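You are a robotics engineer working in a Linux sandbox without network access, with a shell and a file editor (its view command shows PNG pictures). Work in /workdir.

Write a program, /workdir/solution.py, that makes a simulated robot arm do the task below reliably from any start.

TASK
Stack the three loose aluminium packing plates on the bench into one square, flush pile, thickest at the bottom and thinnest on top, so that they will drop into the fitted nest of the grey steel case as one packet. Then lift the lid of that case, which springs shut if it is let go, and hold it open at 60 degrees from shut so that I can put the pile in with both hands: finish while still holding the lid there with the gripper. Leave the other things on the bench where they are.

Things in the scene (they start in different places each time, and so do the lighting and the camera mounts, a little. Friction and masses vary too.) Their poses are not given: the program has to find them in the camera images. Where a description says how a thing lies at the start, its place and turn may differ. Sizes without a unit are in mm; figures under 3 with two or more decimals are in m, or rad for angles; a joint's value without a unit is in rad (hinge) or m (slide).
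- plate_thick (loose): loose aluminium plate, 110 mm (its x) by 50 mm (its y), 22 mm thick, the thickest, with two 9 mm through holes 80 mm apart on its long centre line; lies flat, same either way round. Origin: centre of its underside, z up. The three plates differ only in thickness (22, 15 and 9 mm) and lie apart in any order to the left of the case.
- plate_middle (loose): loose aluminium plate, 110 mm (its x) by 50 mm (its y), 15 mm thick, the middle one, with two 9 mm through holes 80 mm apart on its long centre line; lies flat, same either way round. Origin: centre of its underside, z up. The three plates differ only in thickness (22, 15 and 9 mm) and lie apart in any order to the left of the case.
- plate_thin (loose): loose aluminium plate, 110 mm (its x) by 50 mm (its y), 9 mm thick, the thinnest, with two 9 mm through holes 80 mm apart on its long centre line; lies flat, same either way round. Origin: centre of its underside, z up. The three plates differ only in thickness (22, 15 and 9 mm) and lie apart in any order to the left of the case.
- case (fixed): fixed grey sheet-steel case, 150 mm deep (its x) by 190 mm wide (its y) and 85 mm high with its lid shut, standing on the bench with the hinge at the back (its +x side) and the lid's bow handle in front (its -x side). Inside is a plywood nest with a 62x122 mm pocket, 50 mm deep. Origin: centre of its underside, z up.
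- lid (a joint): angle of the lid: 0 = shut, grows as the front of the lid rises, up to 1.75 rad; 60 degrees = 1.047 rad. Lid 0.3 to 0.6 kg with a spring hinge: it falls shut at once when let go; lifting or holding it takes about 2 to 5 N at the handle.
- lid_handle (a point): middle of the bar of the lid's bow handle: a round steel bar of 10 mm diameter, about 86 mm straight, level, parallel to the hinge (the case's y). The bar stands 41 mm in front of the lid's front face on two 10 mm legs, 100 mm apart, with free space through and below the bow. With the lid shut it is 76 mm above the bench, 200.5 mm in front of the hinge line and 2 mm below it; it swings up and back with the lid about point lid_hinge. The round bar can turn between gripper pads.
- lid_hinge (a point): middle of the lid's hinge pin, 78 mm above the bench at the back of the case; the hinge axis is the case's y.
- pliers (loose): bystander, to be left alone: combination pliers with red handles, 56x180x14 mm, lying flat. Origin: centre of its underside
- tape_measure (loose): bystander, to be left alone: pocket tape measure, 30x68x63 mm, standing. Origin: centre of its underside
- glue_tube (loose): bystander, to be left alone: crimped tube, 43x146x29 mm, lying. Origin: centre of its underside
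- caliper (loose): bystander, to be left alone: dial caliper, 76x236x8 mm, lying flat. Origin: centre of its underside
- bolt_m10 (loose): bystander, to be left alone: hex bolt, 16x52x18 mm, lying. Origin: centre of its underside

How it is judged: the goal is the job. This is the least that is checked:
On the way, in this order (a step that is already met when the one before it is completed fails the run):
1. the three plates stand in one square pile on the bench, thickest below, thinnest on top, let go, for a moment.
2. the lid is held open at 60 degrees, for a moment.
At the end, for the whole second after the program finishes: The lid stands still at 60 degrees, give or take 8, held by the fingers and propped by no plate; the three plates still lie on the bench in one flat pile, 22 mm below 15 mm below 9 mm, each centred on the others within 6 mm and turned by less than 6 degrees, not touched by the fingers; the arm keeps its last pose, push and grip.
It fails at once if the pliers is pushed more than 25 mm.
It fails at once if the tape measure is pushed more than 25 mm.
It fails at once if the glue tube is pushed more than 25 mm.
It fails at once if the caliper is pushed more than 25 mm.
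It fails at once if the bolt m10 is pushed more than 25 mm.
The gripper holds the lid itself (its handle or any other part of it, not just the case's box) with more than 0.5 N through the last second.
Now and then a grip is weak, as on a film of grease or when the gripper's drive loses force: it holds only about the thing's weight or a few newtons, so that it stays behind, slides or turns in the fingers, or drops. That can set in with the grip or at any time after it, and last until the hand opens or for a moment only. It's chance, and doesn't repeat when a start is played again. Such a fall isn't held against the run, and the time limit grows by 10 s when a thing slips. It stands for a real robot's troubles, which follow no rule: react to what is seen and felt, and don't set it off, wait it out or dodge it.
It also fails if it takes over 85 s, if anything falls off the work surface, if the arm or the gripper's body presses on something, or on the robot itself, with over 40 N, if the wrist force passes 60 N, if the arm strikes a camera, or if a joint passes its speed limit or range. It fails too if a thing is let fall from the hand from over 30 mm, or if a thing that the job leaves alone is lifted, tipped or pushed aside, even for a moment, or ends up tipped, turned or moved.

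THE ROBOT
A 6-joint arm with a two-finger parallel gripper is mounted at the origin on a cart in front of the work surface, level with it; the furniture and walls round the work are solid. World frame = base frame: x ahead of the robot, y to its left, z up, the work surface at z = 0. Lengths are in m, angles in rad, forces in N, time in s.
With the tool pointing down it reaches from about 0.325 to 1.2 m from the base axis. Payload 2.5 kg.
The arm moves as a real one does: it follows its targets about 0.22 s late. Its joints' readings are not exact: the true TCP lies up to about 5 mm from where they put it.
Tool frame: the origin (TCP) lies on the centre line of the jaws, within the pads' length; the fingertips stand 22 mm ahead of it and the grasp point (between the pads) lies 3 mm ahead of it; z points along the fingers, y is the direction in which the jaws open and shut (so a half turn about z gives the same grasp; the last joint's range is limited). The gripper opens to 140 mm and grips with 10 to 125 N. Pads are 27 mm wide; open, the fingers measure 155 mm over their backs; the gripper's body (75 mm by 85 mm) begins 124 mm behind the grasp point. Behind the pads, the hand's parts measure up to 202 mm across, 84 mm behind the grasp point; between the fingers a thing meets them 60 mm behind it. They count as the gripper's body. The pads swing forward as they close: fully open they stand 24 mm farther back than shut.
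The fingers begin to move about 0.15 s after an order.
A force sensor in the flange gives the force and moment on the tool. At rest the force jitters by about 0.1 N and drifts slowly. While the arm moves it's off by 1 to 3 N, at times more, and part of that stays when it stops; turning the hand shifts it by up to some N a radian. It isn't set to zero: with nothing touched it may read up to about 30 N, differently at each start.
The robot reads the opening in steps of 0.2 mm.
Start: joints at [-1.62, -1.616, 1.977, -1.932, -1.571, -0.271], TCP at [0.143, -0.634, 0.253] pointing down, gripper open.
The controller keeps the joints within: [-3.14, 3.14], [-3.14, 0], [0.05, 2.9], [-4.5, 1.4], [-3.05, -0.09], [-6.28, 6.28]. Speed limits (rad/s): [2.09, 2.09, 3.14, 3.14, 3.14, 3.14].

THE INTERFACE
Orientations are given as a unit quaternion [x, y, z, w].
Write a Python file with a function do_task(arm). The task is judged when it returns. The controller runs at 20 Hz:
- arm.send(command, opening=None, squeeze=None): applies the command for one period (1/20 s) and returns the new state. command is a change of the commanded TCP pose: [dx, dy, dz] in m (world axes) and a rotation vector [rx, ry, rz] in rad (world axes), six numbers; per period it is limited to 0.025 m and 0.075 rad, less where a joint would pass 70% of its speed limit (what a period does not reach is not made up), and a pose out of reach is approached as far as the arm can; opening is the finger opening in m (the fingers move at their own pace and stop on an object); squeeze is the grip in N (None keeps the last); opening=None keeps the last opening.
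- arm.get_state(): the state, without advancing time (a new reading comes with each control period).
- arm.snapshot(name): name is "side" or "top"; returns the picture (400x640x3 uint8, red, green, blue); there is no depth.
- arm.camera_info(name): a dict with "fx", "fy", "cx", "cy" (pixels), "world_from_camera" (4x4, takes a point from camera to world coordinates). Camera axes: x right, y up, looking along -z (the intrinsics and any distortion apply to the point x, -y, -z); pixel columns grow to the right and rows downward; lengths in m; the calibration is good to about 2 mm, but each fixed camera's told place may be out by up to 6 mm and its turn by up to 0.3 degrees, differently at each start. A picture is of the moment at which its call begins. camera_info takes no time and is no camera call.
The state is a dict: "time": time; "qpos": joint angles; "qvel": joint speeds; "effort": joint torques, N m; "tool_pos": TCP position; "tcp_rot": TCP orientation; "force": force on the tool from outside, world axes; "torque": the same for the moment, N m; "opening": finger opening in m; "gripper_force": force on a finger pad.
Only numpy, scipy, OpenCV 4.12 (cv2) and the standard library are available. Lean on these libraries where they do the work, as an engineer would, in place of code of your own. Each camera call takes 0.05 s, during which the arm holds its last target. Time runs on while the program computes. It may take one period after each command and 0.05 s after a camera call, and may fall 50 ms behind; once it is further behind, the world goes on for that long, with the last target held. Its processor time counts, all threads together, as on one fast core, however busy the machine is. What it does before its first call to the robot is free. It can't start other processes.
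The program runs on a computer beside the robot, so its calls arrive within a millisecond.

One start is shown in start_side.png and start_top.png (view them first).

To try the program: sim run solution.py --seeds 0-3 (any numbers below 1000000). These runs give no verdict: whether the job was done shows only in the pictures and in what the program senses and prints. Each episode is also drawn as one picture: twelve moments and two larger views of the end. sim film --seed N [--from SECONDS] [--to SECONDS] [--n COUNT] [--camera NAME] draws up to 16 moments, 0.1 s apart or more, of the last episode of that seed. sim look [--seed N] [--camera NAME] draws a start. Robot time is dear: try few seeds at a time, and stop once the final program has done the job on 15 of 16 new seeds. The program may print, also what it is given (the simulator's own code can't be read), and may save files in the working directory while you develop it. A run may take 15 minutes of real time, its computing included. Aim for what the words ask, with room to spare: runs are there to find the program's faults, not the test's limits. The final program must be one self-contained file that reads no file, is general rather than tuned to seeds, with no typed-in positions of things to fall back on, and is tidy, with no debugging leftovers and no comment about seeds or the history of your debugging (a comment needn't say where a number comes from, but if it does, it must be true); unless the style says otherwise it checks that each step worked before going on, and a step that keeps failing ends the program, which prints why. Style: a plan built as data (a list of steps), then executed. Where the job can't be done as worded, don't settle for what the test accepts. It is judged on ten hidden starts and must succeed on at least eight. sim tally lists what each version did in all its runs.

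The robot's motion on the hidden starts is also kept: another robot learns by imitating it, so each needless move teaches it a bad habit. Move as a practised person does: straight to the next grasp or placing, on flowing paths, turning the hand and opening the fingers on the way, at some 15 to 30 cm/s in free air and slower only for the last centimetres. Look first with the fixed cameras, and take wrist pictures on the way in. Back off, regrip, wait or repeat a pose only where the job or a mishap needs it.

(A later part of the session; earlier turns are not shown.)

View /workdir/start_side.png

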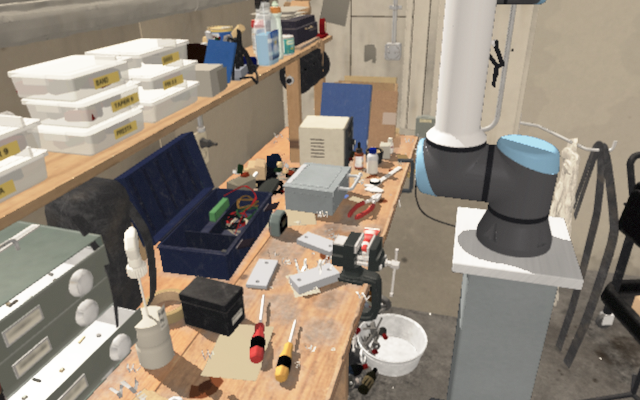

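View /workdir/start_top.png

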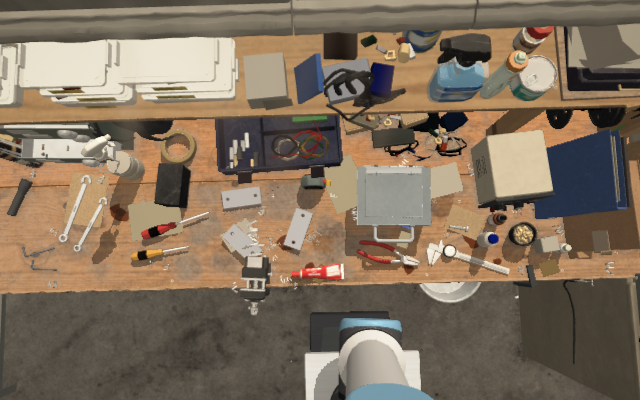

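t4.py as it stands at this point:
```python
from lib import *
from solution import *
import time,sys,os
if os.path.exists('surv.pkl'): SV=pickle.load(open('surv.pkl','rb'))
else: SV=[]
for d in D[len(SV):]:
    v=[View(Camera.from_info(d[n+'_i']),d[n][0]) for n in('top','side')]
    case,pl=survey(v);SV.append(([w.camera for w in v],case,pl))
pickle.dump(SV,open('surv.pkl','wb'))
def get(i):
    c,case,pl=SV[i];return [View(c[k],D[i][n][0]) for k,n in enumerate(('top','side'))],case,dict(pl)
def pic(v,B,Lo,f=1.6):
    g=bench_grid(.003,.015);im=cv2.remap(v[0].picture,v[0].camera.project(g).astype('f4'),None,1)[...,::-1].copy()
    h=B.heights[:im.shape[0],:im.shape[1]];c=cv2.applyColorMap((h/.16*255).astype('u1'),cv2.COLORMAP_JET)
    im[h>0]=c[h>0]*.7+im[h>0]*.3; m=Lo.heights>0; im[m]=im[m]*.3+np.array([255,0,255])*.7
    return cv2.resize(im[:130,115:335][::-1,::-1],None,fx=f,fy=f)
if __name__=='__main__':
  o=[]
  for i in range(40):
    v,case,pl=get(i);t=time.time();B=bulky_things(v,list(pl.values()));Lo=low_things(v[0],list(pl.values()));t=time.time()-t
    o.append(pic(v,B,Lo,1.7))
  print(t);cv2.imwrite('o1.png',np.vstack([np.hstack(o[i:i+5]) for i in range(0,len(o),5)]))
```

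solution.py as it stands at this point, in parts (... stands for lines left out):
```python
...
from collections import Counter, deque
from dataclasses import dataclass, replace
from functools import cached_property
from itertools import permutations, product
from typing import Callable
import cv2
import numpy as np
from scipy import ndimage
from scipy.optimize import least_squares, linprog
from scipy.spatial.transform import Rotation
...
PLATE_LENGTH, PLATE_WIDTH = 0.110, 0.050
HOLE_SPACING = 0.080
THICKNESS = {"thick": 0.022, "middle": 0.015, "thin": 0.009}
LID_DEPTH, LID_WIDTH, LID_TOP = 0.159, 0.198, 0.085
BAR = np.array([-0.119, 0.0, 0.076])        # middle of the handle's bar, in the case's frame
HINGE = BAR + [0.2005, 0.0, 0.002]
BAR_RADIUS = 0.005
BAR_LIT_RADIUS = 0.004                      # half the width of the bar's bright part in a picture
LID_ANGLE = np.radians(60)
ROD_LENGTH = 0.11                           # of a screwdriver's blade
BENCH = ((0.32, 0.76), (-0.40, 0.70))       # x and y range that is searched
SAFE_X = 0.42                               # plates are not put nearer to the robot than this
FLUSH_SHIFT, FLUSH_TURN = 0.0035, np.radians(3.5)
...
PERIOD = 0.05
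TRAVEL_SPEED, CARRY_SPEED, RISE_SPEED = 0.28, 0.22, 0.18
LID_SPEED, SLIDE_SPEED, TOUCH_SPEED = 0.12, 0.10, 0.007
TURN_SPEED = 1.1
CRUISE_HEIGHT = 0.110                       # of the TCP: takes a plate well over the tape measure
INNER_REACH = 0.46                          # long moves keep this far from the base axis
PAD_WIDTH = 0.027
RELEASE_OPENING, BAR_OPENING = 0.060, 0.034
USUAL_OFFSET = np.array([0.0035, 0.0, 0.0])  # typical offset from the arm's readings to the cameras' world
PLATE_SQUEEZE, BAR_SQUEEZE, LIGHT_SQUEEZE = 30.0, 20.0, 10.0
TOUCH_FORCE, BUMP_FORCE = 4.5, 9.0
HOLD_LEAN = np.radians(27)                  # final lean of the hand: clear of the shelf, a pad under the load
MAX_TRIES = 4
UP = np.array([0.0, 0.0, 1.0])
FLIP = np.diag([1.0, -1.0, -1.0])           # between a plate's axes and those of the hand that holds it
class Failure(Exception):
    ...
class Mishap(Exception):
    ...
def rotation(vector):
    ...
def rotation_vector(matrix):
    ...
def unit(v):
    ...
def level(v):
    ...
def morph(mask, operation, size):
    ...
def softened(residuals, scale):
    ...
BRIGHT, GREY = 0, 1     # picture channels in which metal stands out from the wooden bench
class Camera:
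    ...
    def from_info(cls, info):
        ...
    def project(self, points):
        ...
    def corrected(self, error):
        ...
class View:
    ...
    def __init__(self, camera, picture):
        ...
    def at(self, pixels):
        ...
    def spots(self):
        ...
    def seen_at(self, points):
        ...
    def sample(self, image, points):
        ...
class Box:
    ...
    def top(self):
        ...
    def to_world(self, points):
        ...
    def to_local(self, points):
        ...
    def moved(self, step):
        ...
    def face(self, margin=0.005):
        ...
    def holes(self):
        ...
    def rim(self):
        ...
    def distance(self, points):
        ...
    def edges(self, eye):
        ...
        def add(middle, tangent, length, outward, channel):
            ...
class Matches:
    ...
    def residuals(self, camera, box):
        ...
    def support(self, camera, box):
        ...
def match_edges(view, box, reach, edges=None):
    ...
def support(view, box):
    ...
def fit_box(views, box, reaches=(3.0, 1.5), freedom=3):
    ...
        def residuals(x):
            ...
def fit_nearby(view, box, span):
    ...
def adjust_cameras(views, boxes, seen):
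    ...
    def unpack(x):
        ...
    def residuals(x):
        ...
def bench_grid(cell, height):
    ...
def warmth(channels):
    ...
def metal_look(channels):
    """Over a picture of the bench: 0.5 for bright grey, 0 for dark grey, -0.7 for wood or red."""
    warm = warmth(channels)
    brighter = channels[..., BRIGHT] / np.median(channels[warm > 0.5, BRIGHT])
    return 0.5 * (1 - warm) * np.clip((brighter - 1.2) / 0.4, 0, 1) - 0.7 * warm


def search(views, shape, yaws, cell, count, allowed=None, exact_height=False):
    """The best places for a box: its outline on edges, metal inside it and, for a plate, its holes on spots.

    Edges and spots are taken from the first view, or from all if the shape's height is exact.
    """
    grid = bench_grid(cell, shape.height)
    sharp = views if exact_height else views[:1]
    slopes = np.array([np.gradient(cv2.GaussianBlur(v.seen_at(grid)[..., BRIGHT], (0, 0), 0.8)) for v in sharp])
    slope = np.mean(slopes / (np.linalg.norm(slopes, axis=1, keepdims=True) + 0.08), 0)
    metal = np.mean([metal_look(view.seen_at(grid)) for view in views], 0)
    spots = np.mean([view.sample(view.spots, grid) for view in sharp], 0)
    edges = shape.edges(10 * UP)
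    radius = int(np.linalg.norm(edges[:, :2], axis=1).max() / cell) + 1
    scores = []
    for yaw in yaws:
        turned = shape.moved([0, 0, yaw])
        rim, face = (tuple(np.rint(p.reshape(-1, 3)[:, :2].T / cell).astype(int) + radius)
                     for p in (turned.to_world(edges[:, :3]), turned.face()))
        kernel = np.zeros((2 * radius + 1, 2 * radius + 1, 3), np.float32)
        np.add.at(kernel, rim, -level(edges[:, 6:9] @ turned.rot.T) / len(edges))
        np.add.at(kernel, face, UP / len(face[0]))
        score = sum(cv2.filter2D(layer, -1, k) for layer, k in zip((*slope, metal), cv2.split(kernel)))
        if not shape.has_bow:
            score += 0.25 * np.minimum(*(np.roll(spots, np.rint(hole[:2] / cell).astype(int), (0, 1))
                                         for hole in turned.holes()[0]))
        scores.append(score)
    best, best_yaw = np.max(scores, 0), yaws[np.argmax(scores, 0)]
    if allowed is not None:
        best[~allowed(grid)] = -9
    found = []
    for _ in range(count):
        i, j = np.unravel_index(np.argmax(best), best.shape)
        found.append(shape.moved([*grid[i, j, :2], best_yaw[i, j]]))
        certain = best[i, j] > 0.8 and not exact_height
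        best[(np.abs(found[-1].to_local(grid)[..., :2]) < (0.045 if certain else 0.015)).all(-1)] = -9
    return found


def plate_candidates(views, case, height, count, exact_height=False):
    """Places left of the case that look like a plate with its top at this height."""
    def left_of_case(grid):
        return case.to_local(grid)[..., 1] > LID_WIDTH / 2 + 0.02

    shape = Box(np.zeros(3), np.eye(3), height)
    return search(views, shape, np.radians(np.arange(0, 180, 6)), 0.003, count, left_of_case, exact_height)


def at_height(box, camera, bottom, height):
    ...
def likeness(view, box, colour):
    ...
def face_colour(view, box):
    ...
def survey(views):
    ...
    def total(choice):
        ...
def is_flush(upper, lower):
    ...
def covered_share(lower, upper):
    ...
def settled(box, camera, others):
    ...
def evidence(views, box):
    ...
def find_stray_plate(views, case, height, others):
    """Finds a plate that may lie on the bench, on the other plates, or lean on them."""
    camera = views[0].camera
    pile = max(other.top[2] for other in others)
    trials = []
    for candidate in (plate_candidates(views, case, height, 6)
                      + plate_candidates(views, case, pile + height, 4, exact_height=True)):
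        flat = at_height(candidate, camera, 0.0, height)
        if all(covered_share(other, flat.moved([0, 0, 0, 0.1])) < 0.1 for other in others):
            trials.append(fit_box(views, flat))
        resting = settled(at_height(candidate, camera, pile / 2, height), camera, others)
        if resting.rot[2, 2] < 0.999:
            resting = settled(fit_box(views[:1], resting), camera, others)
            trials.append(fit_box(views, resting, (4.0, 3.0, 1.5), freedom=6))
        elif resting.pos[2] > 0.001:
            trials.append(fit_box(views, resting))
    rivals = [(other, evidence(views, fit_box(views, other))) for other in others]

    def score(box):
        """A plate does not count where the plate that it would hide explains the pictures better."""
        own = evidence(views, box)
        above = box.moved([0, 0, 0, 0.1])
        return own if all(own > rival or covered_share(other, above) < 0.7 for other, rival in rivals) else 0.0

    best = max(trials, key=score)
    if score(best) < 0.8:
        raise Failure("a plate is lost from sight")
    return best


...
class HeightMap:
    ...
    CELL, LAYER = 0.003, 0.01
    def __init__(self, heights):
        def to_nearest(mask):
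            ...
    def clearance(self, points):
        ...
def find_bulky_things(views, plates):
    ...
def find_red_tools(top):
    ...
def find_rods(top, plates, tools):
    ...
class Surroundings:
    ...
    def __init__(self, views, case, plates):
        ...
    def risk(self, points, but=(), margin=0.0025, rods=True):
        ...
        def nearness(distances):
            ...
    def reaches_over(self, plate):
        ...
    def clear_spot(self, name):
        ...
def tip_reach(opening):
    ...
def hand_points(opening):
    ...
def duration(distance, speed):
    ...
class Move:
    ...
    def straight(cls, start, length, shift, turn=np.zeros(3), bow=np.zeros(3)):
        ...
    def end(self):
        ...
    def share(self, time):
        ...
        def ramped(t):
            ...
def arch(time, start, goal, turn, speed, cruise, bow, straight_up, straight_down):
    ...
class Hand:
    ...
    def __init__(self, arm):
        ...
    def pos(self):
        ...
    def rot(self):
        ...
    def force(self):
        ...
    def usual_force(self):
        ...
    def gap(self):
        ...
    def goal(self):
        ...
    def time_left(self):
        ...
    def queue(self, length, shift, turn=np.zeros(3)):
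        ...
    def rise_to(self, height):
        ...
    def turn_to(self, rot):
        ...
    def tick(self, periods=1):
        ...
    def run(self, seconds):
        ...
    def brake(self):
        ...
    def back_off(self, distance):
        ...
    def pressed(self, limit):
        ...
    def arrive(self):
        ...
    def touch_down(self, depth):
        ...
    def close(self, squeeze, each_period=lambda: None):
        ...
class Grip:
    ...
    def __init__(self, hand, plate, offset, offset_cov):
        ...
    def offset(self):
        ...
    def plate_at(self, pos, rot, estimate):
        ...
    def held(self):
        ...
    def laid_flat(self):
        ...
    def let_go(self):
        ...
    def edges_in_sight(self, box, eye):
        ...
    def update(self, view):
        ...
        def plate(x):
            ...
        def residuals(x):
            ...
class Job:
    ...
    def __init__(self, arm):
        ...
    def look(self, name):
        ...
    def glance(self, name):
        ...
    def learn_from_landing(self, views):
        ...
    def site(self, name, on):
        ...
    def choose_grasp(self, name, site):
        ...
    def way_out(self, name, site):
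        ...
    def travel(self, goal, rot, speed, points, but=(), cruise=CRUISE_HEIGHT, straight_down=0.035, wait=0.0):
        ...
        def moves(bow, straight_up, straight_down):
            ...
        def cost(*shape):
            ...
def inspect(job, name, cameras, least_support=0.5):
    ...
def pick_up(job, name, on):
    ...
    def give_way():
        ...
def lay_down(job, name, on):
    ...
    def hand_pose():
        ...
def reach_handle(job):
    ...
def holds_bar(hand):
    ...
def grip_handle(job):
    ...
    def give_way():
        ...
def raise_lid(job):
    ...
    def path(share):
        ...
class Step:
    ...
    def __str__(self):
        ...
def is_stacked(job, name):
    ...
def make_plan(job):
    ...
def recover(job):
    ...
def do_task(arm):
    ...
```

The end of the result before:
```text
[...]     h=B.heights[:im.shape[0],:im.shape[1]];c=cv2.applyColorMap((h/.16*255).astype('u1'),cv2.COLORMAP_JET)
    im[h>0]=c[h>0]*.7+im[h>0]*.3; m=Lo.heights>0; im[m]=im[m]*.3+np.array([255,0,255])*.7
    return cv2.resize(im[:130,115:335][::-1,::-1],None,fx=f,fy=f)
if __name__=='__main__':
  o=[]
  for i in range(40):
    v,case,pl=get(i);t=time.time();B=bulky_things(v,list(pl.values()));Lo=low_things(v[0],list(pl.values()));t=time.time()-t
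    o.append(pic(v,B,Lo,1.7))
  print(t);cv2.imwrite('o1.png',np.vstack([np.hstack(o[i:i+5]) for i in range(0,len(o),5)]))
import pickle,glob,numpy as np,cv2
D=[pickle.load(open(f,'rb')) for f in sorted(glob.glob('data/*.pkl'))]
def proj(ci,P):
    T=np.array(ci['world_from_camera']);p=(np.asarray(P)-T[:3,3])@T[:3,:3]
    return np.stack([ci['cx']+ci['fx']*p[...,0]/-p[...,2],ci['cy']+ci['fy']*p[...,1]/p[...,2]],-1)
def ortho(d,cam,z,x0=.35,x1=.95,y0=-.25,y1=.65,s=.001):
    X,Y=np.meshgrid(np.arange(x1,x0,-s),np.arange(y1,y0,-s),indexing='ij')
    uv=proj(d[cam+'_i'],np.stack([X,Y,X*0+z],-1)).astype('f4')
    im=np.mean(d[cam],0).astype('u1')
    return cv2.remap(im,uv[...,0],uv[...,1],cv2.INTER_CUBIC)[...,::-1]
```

```bash
cd /workdir && cat t8.py; cat > t9.py <<'E'
from t4 import *
bad=0
for i,d in enumerate(D):
    v=[View(Camera.from_info(d[n+'_i']),d[n][0]) for n in('top','side')]
    try: case,pl=survey(v)
    except Failure as e: print(i,e);continue
    e=max(np.linalg.norm(pl[n].pos-SV[i][2][n].pos) for n in pl)
    if e>.001: print(i,e)
print('done')
E
python3 - <<'E'
s=open('/workdir/solution.py').read()
s=s.replace("(0.045 if certain else 0.015)","(0.045 if certain else 0.018)")
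open('/workdir/solution.py','w').write(s)
E
python3 t9.py; python3 t8.py
```

```text
import pickle,glob,time,numpy as np,cv2
from solution import *
import solution as S
np.set_printoptions(precision=1,suppress=True,linewidth=170)
def vs(d,t): return [View(Camera(**d['cams'][c]),min((p for p in d['P'] if p[0]==c),key=lambda p:abs(p[1]['time']-t))[2]) for c in('top','side')]
ev=S.evidence;o=[]
for n,t,nm,oth in(('588_176',19.8,'thin',('thick','middle')),('584_80',19.2,'thin',('thick',)),('584_80',27.3,'thin',('thick',))):
    d=pickle.load(open('logs/%s.pkl'%n,'rb'));pl={k:Box(**v) for k,v in d['plates'].items()};v=vs(d,t);print(n)
    def e(views,b):
        r=ev(views,b)
        if np.linalg.norm(b.pos-pl['thick'].pos)<.13: print('  ',pl['thick'].to_local(b.pos)*1e3,'tilt %.0f ev %.2f'%(np.degrees(np.arccos(b.rot[2,2])),r))
        return r
    S.evidence=e
    try: b=find_stray_plate(v,Box(**d['case']),THICKNESS[nm],[pl[k] for k in oth])
    except Failure: b=pl['thick']
    for w in v:
        k=np.rint(w.camera.project(pl['thick'].pos+[0,.03,0])).astype(int)-[45,40]
        im=cv2.resize(w.picture[k[1]:k[1]+80,k[0]:k[0]+90,::-1],None,fx=7,fy=7,interpolation=cv2.INTER_CUBIC)
        for q in w.camera.project(b.to_world(b.edges(w.camera.pos)[:,:3])): cv2.circle(im,tuple(((q-k+.5)*7).astype(int).tolist()),1,(0,0,255),1)
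        o.append(im)
cv2.imwrite('s.png',np.vstack([np.hstack(o[::2]),np.hstack(o[1::2])]))
31 0.027116191567926114
done
588_176
   [ 1.4 -1.5  0. ] tilt 0 ev 0.73
   [-0.6  0.  22. ] tilt 0 ev 1.00
   [93.4 -1.7 27.1] tilt 25 ev 1.38
   [14.3  6.6 37. ] tilt 0 ev 0.89
   [-36.   39.8  25.1] tilt 45 ev 0.25
   [87.9 -2.4 28.6] tilt 14 ev 1.95
   [79.9 -2.  36.6] tilt 38 ev 0.97
   [40.4 -0.4 37. ] tilt 0 ev 0.71
   [117.3  -0.6  -0. ] tilt 0 ev 0.19
   [87.9 -2.4 28.6] tilt 14 ev 1.95
584_80
   [0.2 0.2 0. ] tilt 0 ev 1.20
   [-2.3 17.2 22. ] tilt 0 ev 1.62
   [-34.4 -94.6  -0. ] tilt 0 ev 0.17
   [-91.4   5.8  -0. ] tilt 0 ev 0.58
   [-53.4 -13.4  22. ] tilt 0 ev -0.03
   [-2.2 17.2 22. ] tilt 0 ev 1.62
   [-1.8  0.3 22. ] tilt 0 ev 0.42
   [-19.7  17.4  22. ] tilt 0 ev 0.58
   [-1.1 28.  19.6] tilt 31 ev 0.45
   [-2.3 17.2 22. ] tilt 0 ev 1.62
584_80
   [0.5 4.4 0. ] tilt 0 ev 1.09
   [-1.8  8.9 22. ] tilt 0 ev 2.30
   [-53.3   7.5  22. ] tilt 0 ev 0.60
   [-34.3 -94.6  -0. ] tilt 0 ev 0.20
   [-64.6   6.6  15.1] tilt 9 ev 0.68
   [-91.4   5.6  -0. ] tilt 0 ev 0.61
   [-1.7  8.9 22. ] tilt 0 ev 2.29
   [-20.4   9.4  22. ] tilt 0 ev 1.12
   [12.7  8.7 22. ] tilt 0 ev 1.20
   [ 2.8 19.4 21.7] tilt 29 ev 0.32
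   [-1.8  8.9 22. ] tilt 0 ev 2.30
```

```bash
cd /workdir && grep -n "0.045 if certain" solution.py; cat > t10.py <<'E'
from t4 import *
np.set_printoptions(precision=1,suppress=True,linewidth=170)
v,case,pl=get(31)
for n,p in pl.items(): print(n,p.pos*1e3)
for b in plate_candidates(v,case,.015,10):
    f=fit_box(v[:1],b); print(b.pos*1e3,f.pos*1e3,np.degrees(np.arctan2(f.rot[1,0],f.rot[0,0])).round(),'%.2f'%support(v[0],f))
E
python3 t10.py
```

```text
360:        best[(np.abs(found[-1].to_local(grid)[..., :2]) < (0.045 if certain else 0.018)).all(-1)] = -9
thick [532.7 152.9   0. ]
middle [420.2 281.4  -0. ]
thin [476.6 381.6  -0. ]
[533. 152.   0.] [533.3 153.3   0. ] 6.0 0.97
[476. 380.   0.] [476.2 379.9   0. ] 19.0 0.86
[449. 287.   0.] [447.8 284.    0. ] 23.0 0.25
[383. 290.   0.] [382.2 289.2   0. ] -3.0 0.43
[737. 335.   0.] [735.5 334.8   0. ] 177.0 0.20
[719. 338.   0.] [722.2 336.9   0. ] 165.0 0.20
[485. 335.   0.] [485.8 337.4   0. ] 80.0 0.23
[335. 269.   0.] [335.7 262.    0. ] 85.0 0.26
[698. 338.   0.] [701.5 335.7   0. ] 176.0 0.25
[362. 107.   0.] [363.3 112.1   0. ] 89.0 0.52
```

```bash
cd /workdir && python3 - <<'E'
s=open('solution.py').read()
s=s.replace('''def search(views, shape, yaws, cell, count, allowed=None, exact_height=False):
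    """The best places for a box: its outline on edges, metal inside it and, for a plate, its holes on spots.
''','''def search(views, shape, yaws, cell, count, allowed=None, exact_height=False, holes=False):
    """The best places for a box: its outline on edges, metal inside it and, if asked, its holes on spots.
''')
s=s.replace('''    spots = np.mean([view.sample(view.spots, grid) for view in sharp], 0)
''','''    spots = np.mean([view.sample(view.spots, grid) for view in sharp], 0) if holes else None
''')
s=s.replace('''        if not shape.has_bow:
            score +=''','''        if holes:
            score +=''')
s=s.replace("def plate_candidates(views, case, height, count, exact_height=False):","def plate_candidates(views, case, height, count, **options):")
s=s.replace("count, left_of_case, exact_height)","count, left_of_case, **options)")
s=s.replace("plate_candidates(views, case, height, 6)","plate_candidates(views, case, height, 6, holes=True)")
s=s.replace("4, exact_height=True)","4, exact_height=True, holes=True)")
s=s.replace("(0.045 if certain else 0.018)","(0.045 if certain else 0.015 if holes else 0.018)") if False else s
open('solution.py','w').write(s)
E
python3 t9.py; python3 t8.py | grep -E "ev (1.9|1.6|2.)|_"
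cat > inj.py <<'E'

_mode=[None];_done=[]
_site=Job.site
def _m(job):
    if _mode[0] is None: _mode[0]=MODES[min(MODES,key=lambda k:abs(k[0]-job.case.pos[0]*1e3)+abs(k[1]+job.case.pos[1]*1e3))]; print('MODE',_mode[0])
    return _mode[0]
def _s(job,name,on):
    b=_site(job,name,on);m=_m(job)
    if m[0]=='site' and m[1]==name and job.arm.tag=='lay_down' and not _done:
        _done.append(1);b=replace(b,pos=b.to_world(np.array([m[2],m[3],0.]))).moved([0,0,m[4]])
    return b
Job.site=_s
_send=_A.send;_n=[0];_o=[0]
def _sd(s,c,**k):
    m=_mode[0]
    if m and m[0]=='drop' and s.tag==m[1] and not _done:
        _n[0]+=1
        if _n[0]==m[2]: _o[0]=_L[-1]['opening']+m[3]; print('DROP at',_L[-1]['time'],_L[-1]['tool_pos'])
        if _n[0]>=m[2]: k['opening']=_o[0]
        if _n[0]>=m[2]+m[4]: _done.append(1)
    return _send(s,c,**k)
_A.send=_sd
MODES={(584,80):('site','middle',0,-.012,.1),(588,176):('site','thin',.062,0,.1),(561,129):('drop','lay_down',14,.006,4),(538,107):('drop','raise_lid',22,.025,8),(599,112):('drop','lay_down',22,.006,4),(625,92):('none',)}
E
echo 0 > verb; cat solution.py tail.py inj.py > dbg.py; sim run dbg.py --seeds 17,20,23,25,26
```

```text
done
588_176
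   [87.9 -2.4 28.6] tilt 14 ev 1.95
   [87.9 -2.4 28.6] tilt 14 ev 1.95
584_80
   [-2.3 17.2 22. ] tilt 0 ev 1.62
   [-2.2 17.2 22. ] tilt 0 ev 1.62
   [-2.3 17.2 22. ] tilt 0 ev 1.62
584_80
   [-1.8  8.9 22. ] tilt 0 ev 2.30
   [-1.7  8.9 22. ] tilt 0 ev 2.29
   [-1.8  8.9 22. ] tilt 0 ev 2.30
seed 17: ran (33.07 s, 1.42 s of it while the program computed)
  peaks (forces smoothed over 0.04 s; joint_speed as a share of its limit): {'wrist_N': 16.03, 'joint_speed': 0.45}
  printed:
    MODE ('site', 'middle', 0, -0.012, 0.1)
      0.9-  5.8 pick_up middle thick Fmax 13 gap 48.3
      5.8-  9.5 lay_down middle thick Fmax 14 gap 60.0 off [-1.3  0.5] err [ -0. -12.  22.]
    lay_down(middle, thick): the middle plate is not flush on the pile
      9.5- 12.5 recover Fmax 3 gap 60.0
     12.5- 16.9 pick_up middle thick Fmax 11 gap 48.3
     16.9- 19.3 lay_down middle thick Fmax 12 gap 60.0 off [-1.2  1.2] err [ 0.  0. 22.]
     19.3- 22.0 pick_up thin middle Fmax 21 gap 48.1
     22.0- 25.5 lay_down thin middle Fmax 14 gap 60.0 off [-0.8  0.5] err [-0.2 -0.2 37. ]
     25.5- 28.4 reach_handle Fmax 4 gap 34.0
     28.4- 29.0 grip_handle Fmax 19 gap 9.4
     29.0- 31.7 raise_lid Fmax 12 gap 8.5
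    The plates are stacked and the lid is held open.
    final thin vs thick [-0.1 -0.2 37. ] 0.97; final thin vs thick [ 0.3 -0.2 37. ] 0.82; middle [-0.3 -0.3 22. ] q3max 2.51
    log 584_80
seed 20: ran (25.33 s, 0.78 s of it while the program computed)
  peaks (forces smoothed over 0.04 s; joint_speed as a share of its limit): {'wrist_N': 14.01, 'joint_speed': 0.33}
  printed:
    MODE ('site', 'thin', 0.062, 0, 0.1)
      0.9-  6.3 pick_up middle thick Fmax 12 gap 48.1
      6.3-  9.6 lay_down middle thick Fmax 13 gap 60.0 off [ 5.2 -1.8] err [ 0.  0. 22.]
      9.6- 12.0 pick_up thin middle Fmax 11 gap 48.1
     12.0- 12.5 lay_down thin middle Fmax 11 gap 0.9 off [ 5.1 -2.1] err [-215.    29.8    2. ]
    lay_down(thin, middle): the thin plate slipped from the fingers
     12.5- 13.2 recover Fmax 3 gap 60.0
     13.2- 14.5 pick_up thin middle Fmax 11 gap 48.1
     14.5- 17.8 lay_down thin middle Fmax 12 gap 60.0 off [ 5.3 -2.8] err [-0.1  0.  37. ]
     17.8- 20.7 reach_handle Fmax 4 gap 34.0
     20.7- 21.3 grip_handle Fmax 6 gap 9.4
     21.3- 23.9 raise_lid Fmax 14 gap 8.6
    The plates are stacked and the lid is held open.
    final thin vs thick [ 1.  -0.1 37. ] 0.60; final thin vs thick [ 2.5  3.  37. ] 0.37; middle [-0.2  0.1 22. ] q3max 2.44
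    log 588_176
seed 23: ran (31.87 s, 1.22 s of it while the program computed)
  peaks (forces smoothed over 0.04 s; joint_speed as a share of its limit): {'wrist_N': 42.06, 'joint_speed': 0.48}
  printed:
    MODE ('drop', 'lay_down', 22, 0.006, 4)
      0.6-  5.1 pick_up middle thick Fmax 12 gap 48.3
    DROP at 6.3167 [0.5 0.2 0.1]
      5.1-  6.9 lay_down middle thick Fmax 12 gap 32.0 off [3.5 0. ] err [-196.   -94.1    2. ]
    lay_down(middle, thick): the middle plate slipped from the fingers
      6.9-  9.5 recover Fmax 3 gap 60.0
      9.5- 13.9 pick_up middle thick Fmax 54 gap 48.3
     13.9- 17.5 lay_down middle thick Fmax 14 gap 60.0 off [ 3.5 -1.2] err [ 0.  0. 22.]
     17.5- 20.0 pick_up thin middle Fmax 33 gap 48.1
          slide [-31.2  18.    0. ]
     20.0- 24.4 lay_down thin middle Fmax 12 gap 60.0 off [ 4.  -2.1] err [ 0.  0. 37.]
     24.4- 27.2 reach_handle Fmax 4 gap 34.0
     27.2- 27.8 grip_handle Fmax 26 gap 9.6
     27.8- 30.5 raise_lid Fmax 14 gap 8.6
    The plates are stacked and the lid is held open.
    final thin vs thick [ 1.1  0.7 37. ] 0.83; final thin vs thick [ 1.1  0.2 37. ] 0.52; middle [ 0.  0. 22.] q3max 2.46
    log 599_112
seed 25: ran (30.22 s, 1.47 s of it while the program computed)
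  peaks (forces smoothed over 0.04 s; joint_speed as a share of its limit): {'wrist_N': 15.48, 'joint_speed': 0.45}
  printed:
    MODE ('drop', 'lay_down', 14, 0.006, 4)
      0.9-  6.3 pick_up middle thick Fmax 11 gap 48.1
    DROP at 6.9833 [0.4 0.4 0.1]
      6.3-  7.5 lay_down middle thick Fmax 11 gap 31.8 off [3.5 0. ] err [ 46.5 218.6   2. ]
    lay_down(middle, thick): the middle plate slipped from the fingers
      7.5- 10.1 recover Fmax 5 gap 60.0
     10.1- 14.0 pick_up middle thick Fmax 10 gap 48.3
     14.0- 17.0 lay_down middle thick Fmax 16 gap 60.0 off [2.7 1.4] err [ 0.  0. 22.]
     17.0- 19.3 pick_up thin middle Fmax 40 gap 48.1
     19.3- 23.1 lay_down thin middle Fmax 15 gap 60.0 off [0.4 0.5] err [-0.  -0.4 37. ]
     23.1- 25.6 reach_handle Fmax 3 gap 34.0
     25.6- 26.2 grip_handle Fmax 9 gap 9.4
     26.2- 28.8 raise_lid Fmax 14 gap 8.6
    The plates are stacked and the lid is held open.
    final thin vs thick [-0.8  0.7 37. ] 0.95; final thin vs thick [-0.5 -0.3 37. ] 0.93; middle [-0.3  0.5 22. ] q3max 2.60
    log 561_129
seed 26: ran (22.47 s, 0.82 s of it while the program computed)
  peaks (forces smoothed over 0.04 s; joint_speed as a share of its limit): {'wrist_N': 47.24, 'joint_speed': 0.32}
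  printed:
    MODE ('drop', 'raise_lid', 22, 0.025, 8)
      0.9-  5.8 pick_up middle thick Fmax 10 gap 48.3
      5.8-  9.7 lay_down middle thick Fmax 14 gap 60.0 off [ 2.7 -1.4] err [ 0.8 -0.3 22. ]
      9.7- 11.5 pick_up thin middle Fmax 10 gap 48.1
     11.5- 14.5 lay_down thin middle Fmax 14 gap 60.0 off [1.9 0.6] err [ 2.  -0.1 37. ]
     14.5- 17.5 reach_handle Fmax 4 gap 34.0
     17.5- 18.3 grip_handle Fmax 20 gap 9.6
    DROP at 19.375 [ 0.4 -0.1  0.2]
     18.3- 21.1 raise_lid Fmax 55 gap 8.5
    The plates are stacked and the lid is held open.
    final thin vs thick [ 0.9 -0.2 37. ] 0.95; final thin vs thick [ 1.9  0.1 37. ] 0.89; middle [ 0.7 -0.2 22. ] q3max 2.52
    log 538_107
seed 17 drawn, picture: /workdir/pics/film_84_17.png
seed 20 drawn, picture: /workdir/pics/film_84_20.png
seed 23 drawn, picture: /workdir/pics/film_84_23.png
seed 25 drawn, picture: /workdir/pics/film_84_25.png
seed 26 drawn, picture: /workdir/pics/film_84_26.png
5 run
```

```bash
cd /workdir && cat pl.py; cat > pf.py <<'E'
import pickle,sys,numpy as np
np.set_printoptions(precision=1,suppress=True,linewidth=170)
d=pickle.load(open('logs/%s.pkl'%sys.argv[1],'rb'));L=[s for s in d['L'] if float(sys.argv[2])<=s['time']<=float(sys.argv[3])]
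f0=np.array(L[0]['force'])
for s in L: print('%.2f'%s['time'],s['tag'][:5],np.array(s['tool_pos'])*1e3,'F',np.array(s['force'])-f0,'gap %.1f'%(s['opening']*1e3),'gf %.0f'%s['gripper_force'],'c',s['c'][:3]*1e3)
E
python3 pf.py 599_112 12.9 14.3; echo; python3 pf.py 561_129 18.4 19.7; echo; python3 pf.py 538_107 19.2 21.2
```

View /workdir/pics/film_84_23.png

```text
import pickle,numpy as np,sys
np.set_printoptions(precision=1,suppress=True,linewidth=170)
d=pickle.load(open('logs/%s.pkl'%sys.argv[1],'rb'));L=d['L']
f0=np.median([s['force'] for s in L],0)
for s in L:
    if float(sys.argv[2])<=s['time']<=float(sys.argv[3]): print('%.2f'%s['time'],s['tag'],s['tool_pos']*1e3,s['c'][:3]*1e3,s['force']-f0,'%.1f %.1f'%(s['opening']*1e3,s['gripper_force']))
12.92 pick_ [485.1 275.3  85.7] F [0. 0. 0.] gap 74.1 gf 0 c [ 0.   0.  -7.2]
12.97 pick_ [485.  275.3  79.3] F [ 0.4  0.1 -1.2] gap 74.1 gf 0 c [ 0.   0.  -7.2]
13.02 pick_ [485.  275.3  72.6] F [-0.   1.1  0. ] gap 74.1 gf 0 c [ 0.   0.  -6.9]
13.07 pick_ [485.  275.4  65.8] F [ 0.1  1.4 -1.8] gap 74.1 gf 0 c [ 0.   0.  -6.1]
13.12 pick_ [485.  275.4  58.9] F [ 0.   1.  -1.7] gap 74.1 gf 0 c [ 0.   0.  -4.9]
13.17 pick_ [485.  275.4  52.2] F [ 0.1  0.4 -1.4] gap 74.1 gf 0 c [ 0.   0.  -3.6]
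13.22 pick_ [485.  275.4  46. ] F [-1.2 -0.2 -0.8] gap 74.1 gf 0 c [ 0.   0.  -2.2]
13.27 pick_ [484.8 275.3  40.5] F [-0.7  0.2 -1.7] gap 74.1 gf 0 c [ 0.  0. -1.]
13.32 pick_ [484.7 275.3  35.9] F [-0.4  0.6 -0.9] gap 74.1 gf 0 c [ 0.   0.  -0.3]
13.37 pick_ [484.6 275.3  32.4] F [-0.5  1.3 -0.8] gap 74.1 gf 0 c [ 0.  0. -0.]
13.42 pick_ [484.6 275.3  29.9] F [-0.1  0.4 -1.6] gap 74.1 gf 0 c [0. 0. 0.]
13.47 pick_ [484.6 275.3  28.1] F [-0.5  0.  -1.8] gap 74.1 gf 0 c [0. 0. 0.]
13.52 pick_ [484.6 275.3  27. ] F [ 0.1 -0.  -1.2] gap 74.1 gf 0 c [0. 0. 0.]
13.57 pick_ [484.6 275.3  26.2] F [ 0.1  0.2 -1.3] gap 74.1 gf 0 c [0. 0. 0.]
13.62 pick_ [484.6 275.3  25.8] F [ 0.   0.4 -1.9] gap 74.1 gf 0 c [0. 0. 0.]
13.67 pick_ [484.9 275.3  25.6] F [ 9.3  0.9 19.7] gap 64.3 gf 10 c [0. 0. 0.]
13.72 pick_ [486.8 275.7  26.8] F [ 7.1 -0.3 52.2] gap 52.8 gf 34 c [0.  0.  1.2]
13.77 pick_ [487.5 275.9  27.5] F [ 0.7  1.7 27.2] gap 48.3 gf 41 c [0.  0.  1.2]
13.82 pick_ [487.4 275.9  27.5] F [ 4.4  1.7 16.8] gap 48.3 gf 36 c [0.  0.  0.6]
13.87 pick_ [487.  275.8  27.7] F [ 3.5 -0.1 12.4] gap 48.3 gf 35 c [0.  0.  0.1]
13.92 lay_d [486.4 275.6  27.8] F [ 1.9 -0.1  7.6] gap 48.3 gf 33 c [0.  0.  0.1]
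13.97 lay_d [485.9 275.5  27.9] F [1.4 0.7 4.1] gap 48.1 gf 32 c [0.  0.  0.8]
14.02 lay_d [485.5 275.5  28. ] F [1.2 0.2 1.2] gap 48.1 gf 31 c [0. 0. 2.]
14.07 lay_d [485.  275.4  28.2] F [ 0.4  0.2 -4.2] gap 48.1 gf 30 c [0.  0.  3.6]
14.12 lay_d [484.5 275.3  28.8] F [-0.4  0.6 -5. ] gap 48.1 gf 30 c [0.  0.  5.4]
14.17 lay_d [484.3 275.2  30.3] F [-0.1  1.1 -4.7] gap 48.1 gf 30 c [0. 0. 7.]
14.22 lay_d [484.3 275.2  32.9] F [-0.3  0.5 -5.1] gap 48.1 gf 30 c [ 0.   0.  17.1]

18.42 pick_ [406.  153.8  86.3] F [0. 0. 0.] gap 69.9 gf 0 c [-0.3 -0.1 -7.2]
18.47 pick_ [402.6 152.6  79.7] F [-0.8  1.4 -0.1] gap 69.9 gf 0 c [-0.  -0.  -7.2]
18.52 pick_ [400.  151.8  72.8] F [-0.6  1.1  0.6] gap 69.9 gf 0 c [ 0.  0. -7.]
18.57 pick_ [398.2 151.2  65.8] F [-0.8  1.9  1. ] gap 69.9 gf 0 c [ 0.   0.  -6.3]
18.62 pick_ [397.  150.8  58.8] F [-0.8  1.4 -0.1] gap 69.9 gf 0 c [ 0.   0.  -5.3]
18.67 pick_ [396.2 150.5  51.9] F [-1.  -0.2 -0.8] gap 69.9 gf 0 c [ 0.   0.  -3.9]
18.72 pick_ [395.6 150.3  45.5] F [ 0.2 -0.1 -1.1] gap 69.9 gf 0 c [ 0.   0.  -2.5]
18.77 pick_ [395.2 150.2  39.8] F [-0.2 -0.2 -0.1] gap 69.9 gf 0 c [ 0.   0.  -1.3]
18.82 pick_ [394.9 150.1  35. ] F [0.7 0.3 0.1] gap 69.9 gf 0 c [ 0.   0.  -0.4]
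18.87 pick_ [394.7 150.1  31.3] F [ 1.   0.9 -0.9] gap 69.9 gf 0 c [ 0.  0. -0.]
18.92 pick_ [394.5 150.1  28.4] F [ 0.5  0.9 -0.3] gap 69.9 gf 0 c [0. 0. 0.]
18.97 pick_ [394.4 150.   26.5] F [-0.4  0.8 -0.4] gap 69.9 gf 0 c [0. 0. 0.]
19.02 pick_ [394.4 150.   25.2] F [0.5 0.9 0.1] gap 69.9 gf 0 c [0. 0. 0.]
19.07 pick_ [394.4 150.   24.4] F [0.1 0.6 1. ] gap 69.9 gf 0 c [0. 0. 0.]
19.12 pick_ [394.4 150.   23.9] F [-0.5  0.6  0.9] gap 69.9 gf 0 c [0. 0. 0.]
19.17 pick_ [394.4 150.   23.5] F [0.2 1.  0.6] gap 60.0 gf 0 c [0. 0. 0.]
19.22 pick_ [394.5 150.   23.4] F [-5.4  1.7 39.5] gap 48.3 gf 27 c [0. 0. 0.]
19.27 pick_ [394.9 150.   23.6] F [-3.4  0.9 13.8] gap 48.1 gf 29 c [0.  0.  0.9]
19.32 pick_ [394.9 150.   23.6] F [-2.5  0.8 12.1] gap 48.1 gf 29 c [0. 0. 0.]
19.37 lay_d [394.9 150.   23.7] F [1.  0.3 3.6] gap 47.9 gf 29 c [0.  0.  0.1]
19.42 lay_d [394.7 150.   23.7] F [0.3 0.4 1.2] gap 47.9 gf 30 c [0.  0.  0.8]
19.47 lay_d [394.5 150.   23.7] F [-0.   0.5 -1.1] gap 47.9 gf 30 c [0. 0. 2.]
19.52 lay_d [394.2 150.   24. ] F [-0.1  0.4 -1.7] gap 47.9 gf 30 c [0.  0.  3.6]
19.57 lay_d [394.1 150.   24.8] F [-0.1  1.1 -2. ] gap 47.9 gf 30 c [0.  0.  5.4]
19.62 lay_d [394.1 150.   26.3] F [-0.4  0.5 -1.7] gap 47.9 gf 30 c [0. 0. 7.]
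19.67 lay_d [394.  150.   28.9] F [ 0.2  1.  -2.3] gap 47.9 gf 30 c [ 0.   0.  17.1]

19.23 raise [ 428.7 -120.   135. ] F [0. 0. 0.] gap 8.6 gf 25 c [2.2 0.3 5.8]
19.27 raise [ 430.4 -119.9  140.9] F [-1.3 -2.1  0.8] gap 8.6 gf 25 c [2.3 0.3 5.7]
19.32 raise [ 432.2 -119.7  146.7] F [-2.1  0.   0.4] gap 8.6 gf 25 c [2.5 0.3 5.6]
19.38 raise [ 434.1 -119.4  152.5] F [-2.1 -0.2  1.6] gap 8.6 gf 25 c [2.6 0.3 5.5]
19.43 raise [ 436.3 -119.2  158.3] F [-2.5  0.1  1.4] gap 8.6 gf 25 c [2.8 0.3 5.5]
19.48 raise [ 438.5 -119.   164. ] F [-4.3  0.6  1.2] gap 8.6 gf 25 c [2.9 0.3 5.4]
19.52 raise [ 441.  -118.7  169.6] F [-1.7  1.1  4.6] gap 8.6 gf 25 c [3.  0.4 5.3]
19.57 raise [ 443.9 -118.3  175.3] F [ 7.   4.  -0.7] gap 18.4 gf 2 c [3.2 0.4 5.2]
19.62 raise [ 446.7 -117.8  180.8] F [8.2 4.7 0.6] gap 31.0 gf 1 c [3.4 0.4 5. ]
19.68 raise [ 449.5 -117.5  186.1] F [3.1 3.4 1.1] gap 33.7 gf 3 c [3.5 0.4 4.9]
19.73 raise [ 452.2 -117.2  191.3] F [-11.    3.5   7.3] gap 33.7 gf 9 c [3.7 0.4 4.8]
19.77 raise [ 455.  -116.9  196.2] F [-25.1   4.3  15.8] gap 33.8 gf 14 c [3.7 0.4 4.8]
19.82 raise [ 457.8 -116.7  201.1] F [-40.6   5.3  25.8] gap 33.8 gf 21 c [-0.3 -0.   0.2]
19.88 raise [ 461.6 -116.2  206.2] F [-4.2  0.7  6.1] gap 33.8 gf 6 c [-0.4 -0.   0.3]
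19.93 raise [ 464.5 -116.   210.3] F [-0.4  3.2  5.4] gap 33.7 gf 4 c [3.9 0.5 4.6]
19.98 raise [ 466.5 -115.7  213.4] F [-3.6  2.6  7.1] gap 33.7 gf 6 c [4.  0.5 4.5]
20.02 raise [ 468.6 -115.4  216.4] F [-1.1  2.4  4.1] gap 23.9 gf 4 c [4.1 0.5 4.4]
20.07 raise [ 471.3 -115.1  219.8] F [0.2 1.9 4.6] gap 11.5 gf 3 c [4.2 0.5 4.2]
20.12 raise [ 474.4 -114.7  223.5] F [2.6 3.2 3.4] gap 8.5 gf 24 c [4.4 0.5 4.1]
20.18 raise [ 477.8 -114.3  227.2] F [3.5 2.6 3.6] gap 8.5 gf 24 c [4.5 0.5 3.9]
20.23 raise [ 481.5 -113.9  231.1] F [3.3 2.8 5. ] gap 8.5 gf 24 c [4.5 0.5 3.7]
20.27 raise [ 485.5 -113.4  235. ] F [2.1 2.7 3.8] gap 8.5 gf 24 c [4.3 0.5 3.3]
20.32 raise [ 489.7 -112.9  238.9] F [2.6 3.4 3. ] gap 8.5 gf 24 c [3.7 0.4 2.7]
20.38 raise [ 493.9 -112.4  242.7] F [2.9 1.9 4.5] gap 8.5 gf 24 c [2.9 0.3 2. ]
20.43 raise [ 498.  -111.9  246.1] F [3.2 2.9 2.8] gap 8.5 gf 23 c [2.  0.2 1.3]
20.48 raise [ 501.7 -111.4  249.1] F [4.3 2.9 1.7] gap 8.5 gf 23 c [1.1 0.1 0.7]
20.52 raise [ 504.9 -111.   251.6] F [6.9 1.9 0. ] gap 8.5 gf 23 c [0.4 0.1 0.3]
20.57 raise [ 507.5 -110.7  253.5] F [ 8.   2.  -2.7] gap 8.5 gf 23 c [0.1 0.  0. ]
20.62 raise [ 509.4 -110.5  254.9] F [ 9.6  1.3 -4.6] gap 8.5 gf 22 c [ 0.  0. -0.]
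20.68 raise [ 510.8 -110.3  255.9] F [ 9.8 -0.6 -5.1] gap 8.5 gf 22 c [ 0.  0. -0.]
20.73 raise [ 511.7 -110.2  256.6] F [10.6 -0.  -5.6] gap 8.5 gf 22 c [ 0.  0. -0.]
20.77 raise [ 512.4 -110.1  257. ] F [10.6 -0.9 -6.2] gap 8.5 gf 22 c [ 0.  0. -0.]
20.82 raise [ 512.8 -110.   257.3] F [11.2 -1.3 -5.8] gap 8.5 gf 22 c [ 0.  0. -0.]
20.88 raise [ 513.1 -110.   257.4] F [10.3 -0.8 -5.3] gap 8.5 gf 22 c [ 0.  0. -0.]
20.93 raise [ 513.3 -110.   257.6] F [ 9.7 -0.7 -4.9] gap 8.5 gf 22 c [ 0.  0. -0.]
20.98 raise [ 513.4 -110.   257.6] F [ 9.3 -0.3 -4.3] gap 8.5 gf 22 c [ 0.  0. -0.]
21.02 raise [ 513.5 -110.   257.7] F [ 8.8 -0.1 -3.3] gap 8.5 gf 22 c [ 0.  0. -0.]
21.07 raise [ 513.6 -109.9  257.7] F [ 8.4  0.1 -2.7] gap 8.5 gf 23 c [ 0.  0. -0.]
```

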